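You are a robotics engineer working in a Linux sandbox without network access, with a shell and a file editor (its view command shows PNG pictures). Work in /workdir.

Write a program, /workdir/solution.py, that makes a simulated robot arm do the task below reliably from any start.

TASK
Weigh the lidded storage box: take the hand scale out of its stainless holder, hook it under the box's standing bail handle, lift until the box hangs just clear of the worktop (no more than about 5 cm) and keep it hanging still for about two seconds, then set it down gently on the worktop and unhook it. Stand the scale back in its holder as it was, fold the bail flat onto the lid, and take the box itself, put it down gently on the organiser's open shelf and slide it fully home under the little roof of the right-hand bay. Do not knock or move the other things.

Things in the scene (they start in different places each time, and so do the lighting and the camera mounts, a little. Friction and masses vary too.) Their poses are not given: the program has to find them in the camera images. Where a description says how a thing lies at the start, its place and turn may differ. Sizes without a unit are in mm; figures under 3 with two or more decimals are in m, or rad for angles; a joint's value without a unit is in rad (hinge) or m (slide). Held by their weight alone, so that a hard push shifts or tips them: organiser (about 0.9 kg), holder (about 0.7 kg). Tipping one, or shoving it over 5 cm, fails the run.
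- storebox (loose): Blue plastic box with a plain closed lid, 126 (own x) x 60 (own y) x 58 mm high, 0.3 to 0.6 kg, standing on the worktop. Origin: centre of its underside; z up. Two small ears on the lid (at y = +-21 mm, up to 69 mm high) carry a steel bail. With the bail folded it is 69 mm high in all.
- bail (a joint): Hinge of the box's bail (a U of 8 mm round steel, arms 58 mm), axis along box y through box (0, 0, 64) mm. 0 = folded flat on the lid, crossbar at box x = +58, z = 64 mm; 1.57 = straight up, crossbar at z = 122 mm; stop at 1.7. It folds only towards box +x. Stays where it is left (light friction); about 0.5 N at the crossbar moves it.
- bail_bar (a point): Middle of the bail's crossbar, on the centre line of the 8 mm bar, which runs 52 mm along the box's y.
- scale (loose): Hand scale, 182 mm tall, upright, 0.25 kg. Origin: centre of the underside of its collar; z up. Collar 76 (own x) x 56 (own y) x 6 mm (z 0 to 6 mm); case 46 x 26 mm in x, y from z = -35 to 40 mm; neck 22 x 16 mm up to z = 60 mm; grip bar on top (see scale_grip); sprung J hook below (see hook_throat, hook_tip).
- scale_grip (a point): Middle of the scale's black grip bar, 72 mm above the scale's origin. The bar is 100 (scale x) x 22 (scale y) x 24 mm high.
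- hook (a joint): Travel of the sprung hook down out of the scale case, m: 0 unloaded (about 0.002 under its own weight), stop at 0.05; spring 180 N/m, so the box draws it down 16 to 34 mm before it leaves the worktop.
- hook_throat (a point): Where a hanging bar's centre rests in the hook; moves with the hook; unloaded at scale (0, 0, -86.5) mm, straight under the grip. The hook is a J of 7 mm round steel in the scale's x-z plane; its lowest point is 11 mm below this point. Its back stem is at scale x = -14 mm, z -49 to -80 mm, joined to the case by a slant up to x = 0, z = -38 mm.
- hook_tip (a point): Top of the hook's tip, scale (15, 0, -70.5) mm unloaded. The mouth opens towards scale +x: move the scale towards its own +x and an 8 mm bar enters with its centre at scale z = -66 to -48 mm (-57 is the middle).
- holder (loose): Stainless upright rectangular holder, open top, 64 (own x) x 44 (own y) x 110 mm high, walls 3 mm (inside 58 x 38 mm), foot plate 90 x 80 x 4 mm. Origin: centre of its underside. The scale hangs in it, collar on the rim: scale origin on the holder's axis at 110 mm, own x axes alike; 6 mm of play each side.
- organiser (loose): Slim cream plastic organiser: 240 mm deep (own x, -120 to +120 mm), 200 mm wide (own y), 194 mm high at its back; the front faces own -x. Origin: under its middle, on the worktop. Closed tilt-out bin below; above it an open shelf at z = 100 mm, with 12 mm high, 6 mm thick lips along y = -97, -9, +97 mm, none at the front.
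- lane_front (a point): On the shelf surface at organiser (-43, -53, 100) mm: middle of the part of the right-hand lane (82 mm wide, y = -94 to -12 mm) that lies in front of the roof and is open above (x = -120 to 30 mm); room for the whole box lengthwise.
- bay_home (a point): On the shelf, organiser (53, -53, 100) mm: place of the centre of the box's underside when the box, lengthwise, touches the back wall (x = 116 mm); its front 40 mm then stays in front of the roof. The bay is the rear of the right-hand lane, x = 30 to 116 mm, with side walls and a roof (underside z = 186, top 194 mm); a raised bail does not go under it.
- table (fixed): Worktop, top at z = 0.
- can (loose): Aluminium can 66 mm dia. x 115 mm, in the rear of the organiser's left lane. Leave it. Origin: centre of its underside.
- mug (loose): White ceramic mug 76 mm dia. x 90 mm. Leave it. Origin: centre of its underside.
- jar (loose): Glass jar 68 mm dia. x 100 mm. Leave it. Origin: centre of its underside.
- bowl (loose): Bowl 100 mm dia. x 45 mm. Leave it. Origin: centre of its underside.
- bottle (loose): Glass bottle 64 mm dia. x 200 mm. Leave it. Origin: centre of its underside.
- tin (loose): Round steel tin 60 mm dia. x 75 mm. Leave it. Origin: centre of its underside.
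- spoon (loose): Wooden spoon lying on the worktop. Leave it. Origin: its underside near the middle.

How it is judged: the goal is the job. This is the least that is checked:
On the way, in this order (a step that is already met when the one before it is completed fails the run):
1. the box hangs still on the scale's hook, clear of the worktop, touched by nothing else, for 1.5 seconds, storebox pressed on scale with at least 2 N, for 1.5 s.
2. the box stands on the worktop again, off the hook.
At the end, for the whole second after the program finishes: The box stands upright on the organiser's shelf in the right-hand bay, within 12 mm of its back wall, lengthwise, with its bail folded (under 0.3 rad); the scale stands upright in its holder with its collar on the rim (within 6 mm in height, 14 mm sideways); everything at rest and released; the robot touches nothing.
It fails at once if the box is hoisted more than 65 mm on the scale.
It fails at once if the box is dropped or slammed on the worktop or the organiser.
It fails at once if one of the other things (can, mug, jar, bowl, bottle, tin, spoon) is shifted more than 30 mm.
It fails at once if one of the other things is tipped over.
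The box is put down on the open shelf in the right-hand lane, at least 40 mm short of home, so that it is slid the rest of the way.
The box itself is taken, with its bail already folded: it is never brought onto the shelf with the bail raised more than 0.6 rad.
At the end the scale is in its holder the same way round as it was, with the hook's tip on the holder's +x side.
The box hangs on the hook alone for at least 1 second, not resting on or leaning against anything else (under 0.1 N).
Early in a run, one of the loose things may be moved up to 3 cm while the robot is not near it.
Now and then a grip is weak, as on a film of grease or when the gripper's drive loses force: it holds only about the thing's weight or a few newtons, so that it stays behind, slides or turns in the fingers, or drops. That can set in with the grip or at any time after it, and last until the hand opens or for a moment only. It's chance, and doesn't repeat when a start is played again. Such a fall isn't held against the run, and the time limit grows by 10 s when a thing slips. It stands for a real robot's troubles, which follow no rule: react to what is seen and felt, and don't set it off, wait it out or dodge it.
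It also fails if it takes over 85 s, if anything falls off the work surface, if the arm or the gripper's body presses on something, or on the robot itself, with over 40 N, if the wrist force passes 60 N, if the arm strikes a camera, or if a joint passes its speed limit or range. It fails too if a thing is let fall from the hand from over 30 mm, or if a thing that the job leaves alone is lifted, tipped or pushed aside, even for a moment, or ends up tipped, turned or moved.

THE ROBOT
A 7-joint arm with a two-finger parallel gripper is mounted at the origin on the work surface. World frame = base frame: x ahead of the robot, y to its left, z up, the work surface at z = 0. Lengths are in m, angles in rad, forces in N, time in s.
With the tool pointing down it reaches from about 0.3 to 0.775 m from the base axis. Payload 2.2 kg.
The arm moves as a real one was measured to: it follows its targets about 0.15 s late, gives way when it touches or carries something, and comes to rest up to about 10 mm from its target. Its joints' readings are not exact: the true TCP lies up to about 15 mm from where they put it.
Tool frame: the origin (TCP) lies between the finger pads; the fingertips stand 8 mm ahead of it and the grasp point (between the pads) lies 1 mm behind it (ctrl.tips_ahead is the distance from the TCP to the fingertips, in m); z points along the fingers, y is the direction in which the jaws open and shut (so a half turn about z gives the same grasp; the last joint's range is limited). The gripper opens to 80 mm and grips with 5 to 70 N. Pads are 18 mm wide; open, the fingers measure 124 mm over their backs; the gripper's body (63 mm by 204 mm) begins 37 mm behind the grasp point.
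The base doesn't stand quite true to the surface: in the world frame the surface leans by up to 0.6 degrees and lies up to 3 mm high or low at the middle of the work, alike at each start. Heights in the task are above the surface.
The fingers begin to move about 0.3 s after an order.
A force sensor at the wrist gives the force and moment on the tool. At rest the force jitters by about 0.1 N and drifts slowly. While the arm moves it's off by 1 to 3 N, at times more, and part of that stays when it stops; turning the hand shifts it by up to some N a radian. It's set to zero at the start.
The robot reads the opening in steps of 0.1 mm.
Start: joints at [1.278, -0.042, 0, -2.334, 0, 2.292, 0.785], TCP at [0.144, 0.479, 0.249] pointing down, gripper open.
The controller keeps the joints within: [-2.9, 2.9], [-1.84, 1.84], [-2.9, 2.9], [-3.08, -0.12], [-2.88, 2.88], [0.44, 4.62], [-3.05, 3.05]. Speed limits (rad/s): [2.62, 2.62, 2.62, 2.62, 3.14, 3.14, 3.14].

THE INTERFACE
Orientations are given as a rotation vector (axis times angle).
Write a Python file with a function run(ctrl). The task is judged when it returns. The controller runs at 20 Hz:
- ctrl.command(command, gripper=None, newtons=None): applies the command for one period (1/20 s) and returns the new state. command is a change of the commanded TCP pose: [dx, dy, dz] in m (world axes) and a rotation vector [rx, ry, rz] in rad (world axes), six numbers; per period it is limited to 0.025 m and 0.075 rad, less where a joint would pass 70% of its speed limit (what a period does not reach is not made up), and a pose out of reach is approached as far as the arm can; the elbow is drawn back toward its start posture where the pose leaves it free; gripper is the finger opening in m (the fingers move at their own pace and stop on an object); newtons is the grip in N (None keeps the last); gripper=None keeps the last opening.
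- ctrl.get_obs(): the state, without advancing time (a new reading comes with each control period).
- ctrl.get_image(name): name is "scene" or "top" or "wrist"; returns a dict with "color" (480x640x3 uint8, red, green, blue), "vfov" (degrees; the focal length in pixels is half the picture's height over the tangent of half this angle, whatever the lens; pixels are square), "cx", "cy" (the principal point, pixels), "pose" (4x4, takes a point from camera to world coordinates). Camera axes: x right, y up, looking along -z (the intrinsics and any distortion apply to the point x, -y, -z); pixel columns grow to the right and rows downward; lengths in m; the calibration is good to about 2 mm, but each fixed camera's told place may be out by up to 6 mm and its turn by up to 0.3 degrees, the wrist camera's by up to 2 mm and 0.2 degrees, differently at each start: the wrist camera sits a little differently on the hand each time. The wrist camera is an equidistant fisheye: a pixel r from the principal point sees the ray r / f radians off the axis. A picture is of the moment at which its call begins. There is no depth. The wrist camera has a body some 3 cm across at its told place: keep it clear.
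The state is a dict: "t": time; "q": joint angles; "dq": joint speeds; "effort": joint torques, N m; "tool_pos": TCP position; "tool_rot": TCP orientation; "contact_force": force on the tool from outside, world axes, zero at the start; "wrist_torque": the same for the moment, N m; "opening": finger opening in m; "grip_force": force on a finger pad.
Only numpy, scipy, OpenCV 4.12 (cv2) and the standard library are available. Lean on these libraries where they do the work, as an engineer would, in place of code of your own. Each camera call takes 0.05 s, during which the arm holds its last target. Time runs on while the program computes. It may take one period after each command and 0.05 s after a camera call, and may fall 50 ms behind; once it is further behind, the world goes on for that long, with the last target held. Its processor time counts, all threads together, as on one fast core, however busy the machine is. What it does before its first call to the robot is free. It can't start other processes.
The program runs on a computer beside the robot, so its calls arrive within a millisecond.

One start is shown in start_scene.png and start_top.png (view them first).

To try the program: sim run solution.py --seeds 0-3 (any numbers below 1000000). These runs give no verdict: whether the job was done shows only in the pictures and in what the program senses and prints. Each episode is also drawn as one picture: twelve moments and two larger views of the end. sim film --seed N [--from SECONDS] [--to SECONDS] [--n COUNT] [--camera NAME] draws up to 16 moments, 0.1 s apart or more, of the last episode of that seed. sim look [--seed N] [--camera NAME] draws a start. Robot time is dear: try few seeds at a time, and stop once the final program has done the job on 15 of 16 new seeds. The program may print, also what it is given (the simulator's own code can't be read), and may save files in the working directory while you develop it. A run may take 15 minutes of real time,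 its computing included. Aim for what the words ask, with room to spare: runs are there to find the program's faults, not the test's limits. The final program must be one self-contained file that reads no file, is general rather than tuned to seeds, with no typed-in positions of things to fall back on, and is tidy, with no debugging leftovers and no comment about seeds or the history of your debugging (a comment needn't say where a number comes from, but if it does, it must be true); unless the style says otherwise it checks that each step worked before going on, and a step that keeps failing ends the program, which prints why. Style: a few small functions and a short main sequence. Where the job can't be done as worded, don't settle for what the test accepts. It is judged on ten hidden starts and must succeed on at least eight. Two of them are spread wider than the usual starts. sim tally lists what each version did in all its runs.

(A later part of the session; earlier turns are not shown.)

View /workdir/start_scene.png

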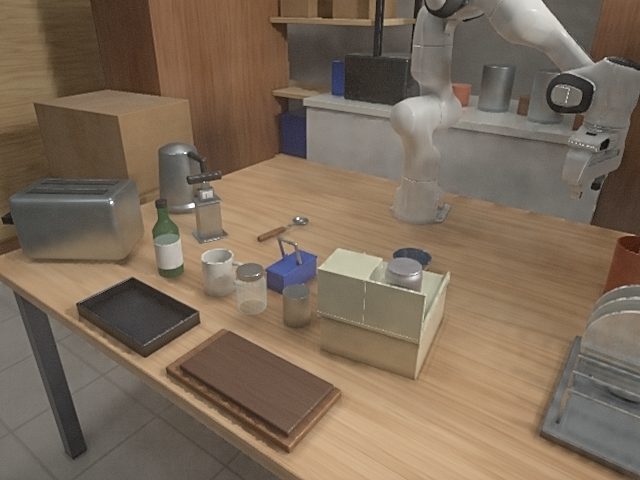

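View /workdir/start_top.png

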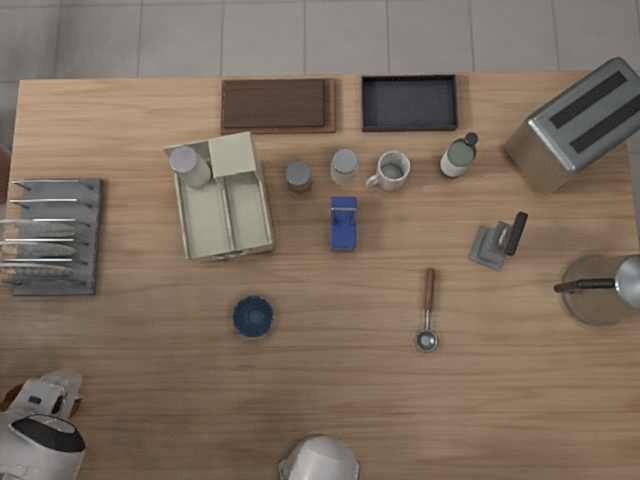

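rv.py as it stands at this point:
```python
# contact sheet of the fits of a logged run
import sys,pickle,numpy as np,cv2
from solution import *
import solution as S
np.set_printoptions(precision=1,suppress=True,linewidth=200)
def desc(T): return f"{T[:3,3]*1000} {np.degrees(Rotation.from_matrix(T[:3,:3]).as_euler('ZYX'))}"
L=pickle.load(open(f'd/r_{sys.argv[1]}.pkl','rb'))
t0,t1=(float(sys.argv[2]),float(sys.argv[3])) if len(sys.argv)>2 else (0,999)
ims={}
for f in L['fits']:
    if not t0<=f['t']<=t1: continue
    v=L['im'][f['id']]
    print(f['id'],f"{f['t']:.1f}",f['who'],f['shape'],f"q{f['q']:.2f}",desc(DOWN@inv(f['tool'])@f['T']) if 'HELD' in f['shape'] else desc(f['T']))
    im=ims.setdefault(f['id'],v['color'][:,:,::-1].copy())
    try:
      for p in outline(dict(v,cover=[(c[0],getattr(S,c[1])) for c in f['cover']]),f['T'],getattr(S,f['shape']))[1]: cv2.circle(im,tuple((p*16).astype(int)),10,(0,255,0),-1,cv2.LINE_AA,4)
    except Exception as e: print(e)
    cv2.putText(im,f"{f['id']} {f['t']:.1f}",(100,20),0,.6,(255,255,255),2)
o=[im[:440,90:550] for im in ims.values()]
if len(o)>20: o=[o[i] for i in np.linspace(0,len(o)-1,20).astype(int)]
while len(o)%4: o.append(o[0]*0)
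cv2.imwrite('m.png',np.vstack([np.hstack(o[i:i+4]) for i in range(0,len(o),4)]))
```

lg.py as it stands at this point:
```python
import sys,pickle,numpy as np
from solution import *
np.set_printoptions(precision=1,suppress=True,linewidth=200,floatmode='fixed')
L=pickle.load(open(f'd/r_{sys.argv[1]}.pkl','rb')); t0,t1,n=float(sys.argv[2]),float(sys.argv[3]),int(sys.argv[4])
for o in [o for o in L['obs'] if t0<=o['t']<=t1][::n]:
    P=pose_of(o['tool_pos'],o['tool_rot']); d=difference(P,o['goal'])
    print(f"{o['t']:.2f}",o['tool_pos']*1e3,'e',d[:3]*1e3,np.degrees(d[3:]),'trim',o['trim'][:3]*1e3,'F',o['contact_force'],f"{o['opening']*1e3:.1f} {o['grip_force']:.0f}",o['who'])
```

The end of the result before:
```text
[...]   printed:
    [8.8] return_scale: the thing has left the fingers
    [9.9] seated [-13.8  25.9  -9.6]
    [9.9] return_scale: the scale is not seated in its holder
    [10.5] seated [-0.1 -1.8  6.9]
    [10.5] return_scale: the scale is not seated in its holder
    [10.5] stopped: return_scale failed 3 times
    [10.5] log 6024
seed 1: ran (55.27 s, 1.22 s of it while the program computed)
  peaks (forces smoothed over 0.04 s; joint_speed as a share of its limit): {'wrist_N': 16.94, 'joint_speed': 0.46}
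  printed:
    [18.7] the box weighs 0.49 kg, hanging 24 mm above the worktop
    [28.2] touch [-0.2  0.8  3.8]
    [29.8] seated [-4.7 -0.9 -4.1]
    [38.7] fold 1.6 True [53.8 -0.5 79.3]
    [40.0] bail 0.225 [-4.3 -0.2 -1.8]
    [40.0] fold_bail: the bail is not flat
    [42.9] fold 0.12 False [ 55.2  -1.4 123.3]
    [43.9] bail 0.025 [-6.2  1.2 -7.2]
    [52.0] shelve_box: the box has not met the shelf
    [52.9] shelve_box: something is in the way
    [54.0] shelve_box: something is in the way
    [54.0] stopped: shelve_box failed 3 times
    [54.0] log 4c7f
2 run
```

```bash
cd /workdir; wc -l solution.py; python3 rv.py 6024; cp m.png m1.png;  python3 lg.py 6024 7 9 1; python3 rv.py 4c7f 22 60; python3 lg.py 4c7f 35.4 39 2;python3 lg.py 4c7f 49.5 52.5 3
```

View /workdir/m1.png

View /workdir/m.png

```text
686 solution.py
1 4.4 weigh_box/take_scale/locate/refine SEATED_SCALE q0.78 [ 433.  -317.9  111.1] [25.5 -0.1 -0.3]
2 5.4 weigh_box/take_scale/refine SEATED_SCALE q0.69 [ 433.  -317.6  109.1] [25.4 -0.4 -0.7]
3 7.4 weigh_box/take_scale/grip HELD_SCALE q0.63 [ -0.5   0.1 -63.2] [0.5 0.8 0. ]
4 9.9 weigh_box/return_scale/locate/refine SEATED_SCALE q0.42 [ 409.5 -300.1   99.5] [25.3  0.5 -1.1]
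5 10.5 weigh_box/return_scale/locate/refine SEATED_SCALE q0.48 [ 433.8 -319.2  115.9] [25.1  0.3 -0.1]
7.03 [ 434.0 -316.9  178.3] e [ 0.9  0.6 -0.8] [ 0.5 -0.3 -0.3] trim [ 1.3 -1.2  2.3] F [ 0.7 -0.6  0.1] 44.2 0 weigh_box/take_scale/grip/wait
7.08 [ 434.0 -316.9  178.1] e [ 1.0  0.7 -0.9] [ 0.5 -0.3 -0.3] trim [ 1.3 -1.2  2.3] F [ 0.6 -0.2  0.1] 39.2 0 weigh_box/take_scale/grip/wait
7.13 [ 434.1 -316.8  178.0] e [ 1.1  0.7 -1.0] [ 0.5 -0.3 -0.3] trim [ 1.3 -1.2  2.3] F [ 0.3 -0.2  0.3] 34.3 0 weigh_box/take_scale/grip/wait
7.18 [ 434.2 -316.8  177.9] e [ 1.1  0.8 -1.1] [ 0.6 -0.4 -0.3] trim [ 1.3 -1.2  2.3] F [ 0.3 -0.0  0.3] 29.4 0 weigh_box/take_scale/grip/wait
7.23 [ 434.3 -316.7  177.8] e [ 1.2  0.9 -1.3] [ 0.6 -0.4 -0.3] trim [ 1.3 -1.2  2.3] F [0.3 0.8 0.8] 24.3 0 weigh_box/take_scale/grip/wait
7.28 [ 434.4 -316.5  177.7] e [ 1.3  1.1 -1.4] [ 0.7 -0.4 -0.3] trim [ 1.3 -1.2  2.3] F [-0.7  0.2  1.9] 21.5 50 weigh_box/take_scale/grip/wait
7.33 [ 434.4 -316.5  177.6] e [ 1.4  1.0 -1.4] [ 0.7 -0.4 -0.3] trim [ 1.3 -1.2  2.3] F [-0.9  1.0  4.1] 21.5 50 weigh_box/take_scale/grip/wait
7.38 [ 434.4 -316.6  177.6] e [ 1.3  1.0 -1.4] [ 0.7 -0.5 -0.3] trim [ 1.3 -1.2  2.3] F [-0.9  0.7  4.1] 21.5 50 weigh_box/take_scale/grip/wait
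7.43 [ 434.4 -316.6  177.6] e [ 1.4  1.0 -1.4] [ 0.8 -0.5 -0.3] trim [ 1.3 -1.2  2.3] F [-1.0  0.7  4.1] 21.5 50 weigh_box/take_scale/grip/wait
7.53 [ 434.5 -316.2  177.5] e [ 1.5  1.3 -2.7] [ 0.9 -0.5 -0.3] trim [ 1.2 -1.3  2.5] F [-0.4  0.9  0.4] 21.9 9 weigh_box/take_scale/carry/move
7.58 [ 434.7 -316.1  177.4] e [ 1.7  1.5 -2.8] [ 0.8 -0.4 -0.2] trim [ 1.0 -1.5  2.7] F [-0.1  0.4  0.1] 21.9 8 weigh_box/return_scale/carry/move
7.63 [ 434.7 -316.2  177.7] e [ 1.8  1.5 -2.5] [ 0.6 -0.1  0.1] trim [ 0.8 -1.6  2.9] F [ 0.2  0.1 -0.8] 21.9 8 weigh_box/return_scale/carry/move
7.68 [ 434.9 -316.1  178.2] e [ 2.1  1.7 -2.0] [0.3 0.2 0.4] trim [ 0.6 -1.8  3.1] F [-0.2  0.5 -0.5] 21.9 8 weigh_box/return_scale/carry/move
7.73 [ 434.9 -316.1  178.5] e [ 2.2  1.7 -1.7] [0.3 0.2 0.4] trim [ 0.4 -2.0  3.2] F [ 0.6  1.3 -0.5] 21.9 8 weigh_box/return_scale/carry/move
7.78 [ 434.7 -316.7  178.8] e [ 2.0  1.1 -1.4] [0.3 0.2 0.4] trim [ 0.4 -2.0  3.2] F [ 1.0  1.1 -1.0] 21.9 8 weigh_box/return_scale/wait
7.83 [ 434.2 -317.4  179.1] e [ 1.5  0.5 -1.1] [0.3 0.1 0.3] trim [ 0.4 -2.0  3.2] F [ 0.7  0.8 -0.4] 21.9 8 weigh_box/return_scale/wait
7.88 [ 433.9 -318.0  179.4] e [ 1.2 -0.2 -0.8] [0.3 0.0 0.2] trim [ 0.4 -2.0  3.2] F [ 0.7  0.6 -0.1] 21.9 8 weigh_box/return_scale/wait
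7.93 [ 433.7 -318.4  179.6] e [ 1.0 -0.6  0.4] [ 0.3 -0.0  0.1] trim [ 0.4 -2.0  3.2] F [ 0.7  0.9 -0.4] 21.9 8 weigh_box/return_scale/feel
7.98 [ 433.6 -318.5  179.6] e [ 0.9 -0.7  1.4] [ 0.4 -0.0  0.1] trim [ 0.4 -2.0  3.2] F [0.3 0.5 0.7] 21.9 8 weigh_box/return_scale/feel
8.03 [ 433.6 -318.4  179.4] e [ 0.9 -0.6  2.2] [ 0.4 -0.1  0.1] trim [ 0.4 -2.0  3.2] F [0.0 0.2 0.8] 21.9 8 weigh_box/return_scale/feel
8.08 [ 433.6 -318.2  179.2] e [ 0.9 -0.4  2.9] [ 0.4 -0.1  0.1] trim [ 0.4 -2.0  3.2] F [0.3 0.5 0.9] 21.9 8 weigh_box/return_scale/feel
8.13 [ 433.6 -318.0  178.8] e [ 0.9 -0.2  3.6] [ 0.4 -0.2  0.1] trim [ 0.4 -2.0  3.2] F [0.3 0.1 0.7] 21.9 8 weigh_box/return_scale/feel
8.18 [ 433.6 -317.9  178.4] e [ 0.9 -0.0  4.2] [ 0.4 -0.2  0.1] trim [ 0.4 -2.0  3.2] F [0.4 0.3 0.9] 21.9 8 weigh_box/return_scale/feel
8.23 [ 433.5 -317.7  178.0] e [0.8 0.2 4.8] [ 0.4 -0.3  0.1] trim [ 0.4 -2.0  3.2] F [0.5 0.1 1.2] 21.9 8 weigh_box/return_scale/feel
8.28 [ 433.4 -317.4  177.5] e [0.7 0.4 5.3] [ 0.4 -0.3  0.1] trim [ 0.4 -2.0  3.2] F [ 0.6 -0.0  0.7] 21.9 8 weigh_box/return_scale/feel
8.33 [ 433.3 -317.2  176.9] e [0.6 0.6 5.7] [ 0.4 -0.4  0.1] trim [ 0.4 -2.0  3.2] F [ 0.6 -0.7  1.1] 21.9 8 weigh_box/return_scale/feel
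8.38 [ 433.1 -317.1  176.2] e [0.4 0.8 6.0] [ 0.4 -0.4  0.1] trim [ 0.4 -2.0  3.2] F [ 0.5 -0.9  1.1] 21.9 8 weigh_box/return_scale/feel
8.43 [ 433.1 -317.1  175.5] e [0.4 0.7 6.3] [ 0.4 -0.5  0.1] trim [ 0.4 -2.0  3.2] F [ 0.2 -0.8  0.9] 21.9 8 weigh_box/return_scale/feel
8.48 [ 433.0 -317.1  174.6] e [0.3 0.7 6.4] [ 0.4 -0.5  0.1] trim [ 0.4 -2.0  3.2] F [ 0.5 -0.5  1.2] 21.9 8 weigh_box/return_scale/feel
8.53 [ 433.0 -317.2  173.5] e [0.3 0.7 6.3] [ 0.4 -0.5  0.1] trim [ 0.4 -2.0  3.2] F [ 0.6 -0.0  0.6] 21.8 8 weigh_box/return_scale/feel
8.58 [ 433.0 -317.1  172.4] e [0.2 0.7 6.2] [ 0.4 -0.5  0.1] trim [ 0.4 -2.0  3.2] F [ 0.6 -0.2  0.4] 21.8 8 weigh_box/return_scale/feel
8.63 [ 432.9 -317.1  171.3] e [0.2 0.7 6.1] [ 0.4 -0.5  0.1] trim [ 0.4 -2.0  3.2] F [ 0.7 -1.1  0.2] 21.8 8 weigh_box/return_scale/feel
8.68 [ 433.0 -317.1  170.2] e [0.2 0.7 6.0] [ 0.4 -0.5  0.1] trim [ 0.4 -2.0  3.2] F [ 0.6 -0.7  0.4] 21.7 8 weigh_box/return_scale/feel
8.73 [ 433.0 -317.1  169.1] e [0.3 0.7 5.9] [ 0.4 -0.5  0.1] trim [ 0.4 -2.0  3.2] F [ 1.0 -0.2  1.0] 21.5 8 weigh_box/return_scale/feel
8.78 [ 432.9 -316.9  168.0] e [0.2 0.9 5.8] [ 0.4 -0.5  0.1] trim [ 0.4 -2.0  3.2] F [ 0.8  1.0 -0.1] 19.2 0 weigh_box/return_scale/feel
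8.83 [ 433.0 -317.0  167.0] e [0.3 0.8 5.7] [ 0.4 -0.5  0.1] trim [ 0.4 -2.0  3.2] F [ 0.6 -0.6  0.3] 16.0 8 weigh_box/return_scale/feel
8.88 [ 433.1 -317.2  166.1] e [0.5 0.6 3.4] [ 0.4 -0.5  0.0] trim [ 0.4 -2.1  2.9] F [ 0.4 -0.1  0.8] 16.0 8 weigh_box/return_scale/look_from/move
8.93 [ 433.2 -317.1  165.7] e [ 0.9  0.9 -1.2] [ 0.4 -0.6  0.0] trim [ 0.3 -2.1  2.6] F [-1.3  0.8  3.8] 16.0 7 weigh_box/return_scale/look_from/move
8.98 [ 433.4 -317.2  166.1] e [ 1.6  1.0 -7.4] [ 0.3 -0.5  0.1] trim [ 0.3 -2.2  2.2] F [-0.1 -0.2 -0.2] 16.0 7 weigh_box/return_scale/look_from/move
21 22.0 weigh_box/unhook/look/check_hold HELD_SCALE q0.89 [  1.6   1.  -66.4] [-0.  -0.4 -0. ]
21 22.0 weigh_box/unhook/locate/refine BOX q0.83 [461.1 -67.    4.5] [-2. -0.  0.]
22 24.2 weigh_box/return_scale/look_from/look/check_hold HELD_SCALE q0.85 [  1.7   1.  -66.6] [-0.  -0.5 -0. ]
22 24.2 weigh_box/return_scale/refine HOLDER q0.60 [ 562.3 -324.   114.5] [-5.7 -0.6 -0.7]
23 29.8 weigh_box/return_scale/locate/refine SEATED_SCALE q0.55 [ 557.5 -324.4  110.4] [-5.8  0.4 -0.3]
24 32.8 measure_organiser/locate/refine ORGANISER q0.67 [448.5 397.   11.2] [13.4 -0.5 -0.1]
25 35.5 fold_bail/inspect_box/locate/refine BOX q0.78 [461.3 -64.1   4.5] [-1.8 -0.1  0. ]
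26 40.0 fold_bail/inspect_box/locate/refine BOX q0.68 [457.1 -64.3   2.8] [-1.3 -0.8 -0.1]
27 41.0 fold_bail/inspect_box/locate/refine BOX q0.80 [460.2 -63.8   2.9] [-1.1 -0.  -0. ]
28 43.9 fold_bail/inspect_box/locate/refine BOX q0.73 [454.1 -62.5  -4.3] [-1.1  1.  -0. ]
29 46.2 shelve_box/grip HELD_BOX q0.41 [  2.1   0.2 -46.5] [-0.3 -0.1  0. ]
30 47.0 shelve_box/look/check_hold HELD_BOX q0.49 [  3.1   0.2 -47.2] [-0.3 -1.   0. ]
31 50.0 shelve_box/look/check_hold HELD_BOX q0.50 [  3.3   0.2 -47.1] [-0.5 -1.1  0. ]
35.44 [425.4 -66.3 161.7] e [-0.7 -0.5 -2.9] [-0.4  0.7 -0.1] trim [ 1.3 -2.0  2.0] F [-0.3  0.1  0.5] 0.4 0 fold_bail/inspect_box/look_from/wait
35.59 [425.6 -66.3 161.8] e [-0.7 -0.7 -1.5] [-0.4  0.6 -0.1] trim [ 1.4 -1.9  2.4] F [-0.8 -0.1  0.2] 0.4 0 fold_bail/move
35.69 [426.1 -66.3 162.0] e [-1.4 -1.2  6.8] [-0.4  0.5 -0.2] trim [ 1.5 -1.8  3.0] F [-0.8 -0.2  1.0] 0.4 0 fold_bail/move
35.79 [427.6 -65.8 160.2] e [-1.6 -1.5 16.7] [-0.2  0.1 -0.2] trim [ 1.5 -1.7  3.2] F [-0.5 -0.3  1.6] 0.4 0 fold_bail/move
35.89 [428.8 -64.7 152.8] e [-1.9 -1.2 19.7] [-0.2 -0.1 -0.2] trim [ 1.4 -1.7  3.1] F [-1.3  0.0  1.4] 0.4 0 fold_bail/move
35.99 [429.5 -63.4 141.4] e [-1.9 -0.2 12.9] [-0.1 -0.0 -0.1] trim [ 1.4 -1.7  2.9] F [-1.4 -0.4  1.2] 0.4 0 fold_bail/move
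36.09 [429.1 -62.4 131.3] e [-2.2  0.8  2.8] [-0.2  0.2 -0.0] trim [ 1.5 -1.8  2.6] F [-1.2  0.1 -1.3] 0.4 0 fold_bail/settle
36.19 [429.3 -62.3 127.2] e [-2.0  0.9 -1.3] [-0.2  0.4  0.0] trim [ 2.0 -2.0  2.5] F [-1.2  0.1 -0.3] 0.4 0 fold_bail/settle
36.29 [430.5 -62.9 127.5] e [-0.8  0.3 -1.0] [-0.2  0.2 -0.0] trim [ 2.4 -2.2  2.9] F [-0.3  0.4  0.2] 0.4 0 fold_bail/settle
36.39 [431.6 -63.8 128.3] e [-1.7 -0.5 -0.2] [-0.2  0.1 -0.0] trim [ 2.6 -2.2  3.1] F [-0.3 -0.7  0.4] 0.4 0 fold_bail/move
36.49 [433.5 -64.4 129.5] e [-5.1 -1.0  1.0] [-0.1 -0.1 -0.1] trim [ 2.5 -2.0  3.1] F [-0.9 -0.4  0.4] 0.4 0 fold_bail/move
36.59 [438.4 -64.6 131.6] e [-7.7 -0.9  3.1] [-0.2 -0.5 -0.0] trim [ 2.2 -1.8  2.8] F [-2.3 -0.5  0.3] 0.4 0 fold_bail/move
36.69 [445.0 -64.2 132.6] e [-10.1  -0.3   4.0] [-0.2 -0.6  0.1] trim [ 1.9 -1.7  2.5] F [-1.1 -0.9  1.4] 0.4 0 fold_bail/move
36.79 [453.1 -64.2 132.3] e [-11.5   0.1   3.8] [-0.2 -0.5  0.1] trim [ 1.7 -1.7  2.2] F [-1.8 -0.0 -0.5] 0.4 0 fold_bail/move
36.89 [462.1 -64.6 131.5] e [-11.5  -0.1   3.0] [-0.2 -0.4  0.1] trim [ 1.5 -1.6  1.9] F [-1.9 -0.3  0.1] 0.4 0 fold_bail/move
36.99 [470.9 -65.0 130.3] e [-10.2  -0.3   1.8] [-0.2 -0.3  0.2] trim [ 1.4 -1.6  1.7] F [-1.3 -0.1  0.5] 0.4 0 fold_bail/move
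37.09 [478.8 -65.3 129.2] e [-7.6 -0.4  0.7] [-0.2 -0.2  0.2] trim [ 1.2 -1.5  1.6] F [-1.1 -0.3 -0.1] 0.4 0 fold_bail/move
37.19 [484.8 -65.5 128.5] e [-3.5 -0.5  0.0] [-0.2 -0.3  0.2] trim [ 1.1 -1.5  1.5] F [-0.6  0.3  0.1] 0.4 0 fold_bail/move
37.29 [488.3 -65.5 128.6] e [-2.4 -0.4  1.9] [-0.2 -0.4  0.2] trim [ 0.9 -1.4  1.5] F [-0.5  0.1  0.4] 0.4 0 fold_bail/move
37.39 [490.1 -65.5 128.4] e [-6.1 -0.2  6.2] [-0.2 -0.4  0.2] trim [ 0.8 -1.3  1.5] F [-0.9  1.3  1.0] 0.4 0 fold_bail/move
37.49 [493.3 -65.6 126.0] e [-9.0 -0.2  8.8] [-0.1 -0.4  0.1] trim [ 0.7 -1.2  1.4] F [-0.6  0.3  1.0] 0.4 0 fold_bail/move
37.59 [498.0 -65.8 121.6] e [-8.6 -0.2  7.8] [-0.1 -0.2  0.1] trim [ 0.7 -1.2  1.2] F [-0.1  1.3  1.4] 0.4 0 fold_bail/move
37.69 [502.4 -66.0 116.4] e [-5.1 -0.4  4.0] [-0.0  0.1  0.1] trim [ 0.9 -1.1  1.0] F [-0.2  0.3  0.6] 0.4 0 fold_bail/move
37.79 [504.9 -66.1 112.8] e [-4.7 -0.4  5.8] [-0.0  0.3  0.1] trim [ 1.3 -1.0  0.9] F [-0.3 -0.0  0.4] 0.4 0 fold_bail/move
37.89 [507.0 -66.2 109.4] e [-5.7 -0.4 10.2] [0.0 0.3 0.0] trim [ 1.6 -0.9  1.0] F [-0.7 -0.0  1.4] 0.4 0 fold_bail/move
37.99 [509.7 -66.2 104.1] e [-5.8 -0.4 11.8] [ 0.1  0.3 -0.0] trim [ 1.8 -0.9  1.0] F [-0.9  0.5  0.3] 0.4 0 fold_bail/move
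38.09 [512.3 -66.3  97.0] e [-4.3 -0.4  7.8] [ 0.1  0.3 -0.0] trim [ 1.9 -0.8  0.9] F [-1.4  0.1  0.1] 0.4 0 fold_bail/move
38.19 [513.9 -66.4  90.6] e [-2.8 -0.5  1.4] [ 0.1  0.4 -0.0] trim [ 1.9 -0.8  0.9] F [ 0.0  0.3 -1.1] 0.4 0 fold_bail/wait
38.29 [514.5 -66.4  87.8] e [-2.2 -0.5 -0.4] [ 0.1  0.4 -0.0] trim [ 1.9 -0.8  0.9] F [-0.2 -0.2 -0.1] 0.4 0 fold_bail/feel
38.39 [514.9 -66.4  87.7] e [-1.8 -0.6  1.5] [ 0.1  0.4 -0.0] trim [ 1.9 -0.8  0.9] F [-0.5 -0.2  0.5] 0.4 0 fold_bail/feel
38.49 [515.1 -66.4  87.6] e [-1.6 -0.6  3.4] [ 0.1  0.3 -0.1] trim [ 1.9 -0.8  0.9] F [-0.3 -0.1  0.6] 0.4 0 fold_bail/feel
38.59 [515.1 -66.4  86.5] e [-1.6 -0.6  4.3] [ 0.1  0.3 -0.1] trim [ 1.9 -0.8  0.9] F [ 0.0 -0.1  0.5] 0.4 0 fold_bail/feel
38.69 [514.9 -66.3  84.4] e [-1.7 -0.5  4.2] [ 0.1  0.3 -0.1] trim [ 1.9 -0.8  0.9] F [-0.4  0.2  1.4] 0.4 1 fold_bail/feel
38.79 [515.1 -66.4  83.9] e [-1.4 -0.5  3.3] [ 0.2  0.2 -0.1] trim [ 2.1 -0.8  0.7] F [-3.7  0.3  7.8] 0.4 4 fold_bail/move
38.89 [515.3 -66.4  84.2] e [ 0.5 -0.6 -6.0] [ 0.2  0.2 -0.1] trim [ 2.4 -0.7 -0.0] F [-4.0  0.3  2.8] 0.4 2 fold_bail/move
38.99 [516.3 -66.3  86.5] e [  4.1  -0.6 -18.8] [ 0.2 -0.1 -0.1] trim [ 2.6 -0.6 -0.4] F [-1.3  0.1 -0.5] 0.4 0 fold_bail/move
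49.52 [407.3 310.5 190.5] e [ -0.4 -18.3  -2.1] [ 0.6  0.3 -0.8] trim [-0.2 -0.9  4.4] F [-0.6 -0.2 -4.3] 59.7 50 shelve_box/carry/move
49.67 [404.6 329.0 190.4] e [-2.7 -3.5 -2.2] [ 0.6  0.3 -0.1] trim [ 0.0 -0.9  4.6] F [-1.4 -0.3 -5.8] 59.7 50 shelve_box/settle
49.82 [403.2 333.9 190.5] e [-4.1  1.4 -2.1] [0.5 0.2 0.2] trim [ 1.2 -1.3  5.3] F [-1.1  0.3 -4.0] 59.7 50 shelve_box/settle
49.97 [405.5 332.2 191.2] e [-1.8 -0.3 -1.4] [0.3 0.1 0.1] trim [ 2.4 -1.6  6.0] F [-0.8 -0.1 -3.8] 59.7 50 shelve_box/settle
50.17 [407.3 331.1 191.9] e [-0.3 -1.5  2.2] [ 0.1 -0.0 -0.1] trim [ 2.5 -1.2  6.3] F [-0.4 -0.1 -4.0] 59.7 50 shelve_box/carry/move
50.32 [406.7 330.9 189.6] e [-1.6 -1.9  6.8] [-0.1  0.1  0.0] trim [ 2.6 -0.7  6.4] F [-0.5  0.0 -4.1] 59.7 50 shelve_box/carry/move
50.47 [406.4 330.4 183.3] e [-2.7 -2.6  8.7] [-0.4  0.3  0.1] trim [ 2.9 -0.3  6.4] F [-0.7 -0.4 -3.3] 59.7 50 shelve_box/carry/move
50.62 [407.5 330.8 174.5] e [-2.4 -2.3  6.9] [-0.4  0.4  0.0] trim [3.3 0.2 6.3] F [ 0.3 -0.2 -3.8] 59.7 50 shelve_box/carry/move
50.77 [408.4 331.2 166.6] e [-1.8 -2.0  2.0] [-0.4  0.4  0.0] trim [3.6 0.7 6.4] F [-0.9 -0.5 -4.9] 59.7 50 shelve_box/carry/move
50.92 [408.8 331.4 163.5] e [-1.4 -1.7 -1.2] [-0.3  0.3  0.0] trim [3.6 0.7 6.4] F [-0.2 -0.0 -4.5] 59.7 50 shelve_box/wait
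51.07 [409.2 331.7 163.4] e [-1.0 -1.5  1.8] [-0.4  0.2  0.1] trim [3.6 0.7 6.4] F [-0.5  0.1 -4.2] 59.7 50 shelve_box/feel
51.22 [409.4 331.8 162.3] e [-0.8 -1.4  3.7] [-0.4  0.1  0.1] trim [3.6 0.7 6.4] F [-0.3  0.2 -4.6] 59.7 50 shelve_box/feel
51.37 [409.6 331.8 159.3] e [-0.6 -1.4  3.6] [-0.5  0.1  0.1] trim [3.6 0.7 6.4] F [-0.1 -0.2 -4.2] 59.7 50 shelve_box/feel
51.52 [409.8 331.9 155.8] e [-0.4 -1.3  3.1] [-0.5  0.1  0.1] trim [3.6 0.7 6.4] F [-0.4 -0.6 -4.0] 59.7 50 shelve_box/feel
51.67 [410.0 332.0 152.7] e [-0.2 -1.2  3.1] [-0.5  0.1  0.1] trim [3.6 0.7 6.4] F [-0.7 -0.2 -4.5] 59.7 50 shelve_box/feel
51.82 [410.1 332.0 149.9] e [-0.1 -1.2  3.2] [-0.5  0.1  0.1] trim [3.6 0.7 6.4] F [-0.3 -0.3 -4.2] 59.7 50 shelve_box/feel
51.97 [410.3 332.1 147.0] e [ 0.1 -1.1  3.3] [-0.6  0.1  0.1] trim [3.6 0.7 6.4] F [-1.2  0.1 -4.0] 59.7 50 shelve_box/feel
52.12 [410.5 332.1 144.7] e [0.2 0.1 1.4] [-0.6  0.1  0.1] trim [3.6 1.0 6.3] F [-3.0 -1.2 -1.2] 59.7 50 shelve_box/move
52.27 [412.0 331.1 144.6] e [1.3 2.5 2.2] [-0.4 -0.1  0.0] trim [3.4 1.4 5.9] F [-1.3  0.5 -3.1] 59.7 50 shelve_box/move
52.42 [413.2 329.7 144.0] e [1.9 6.5 2.9] [ 0.0 -0.2  0.2] trim [2.7 1.5 5.6] F [-1.7  1.7 -0.8] 59.7 50 shelve_box/move
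```

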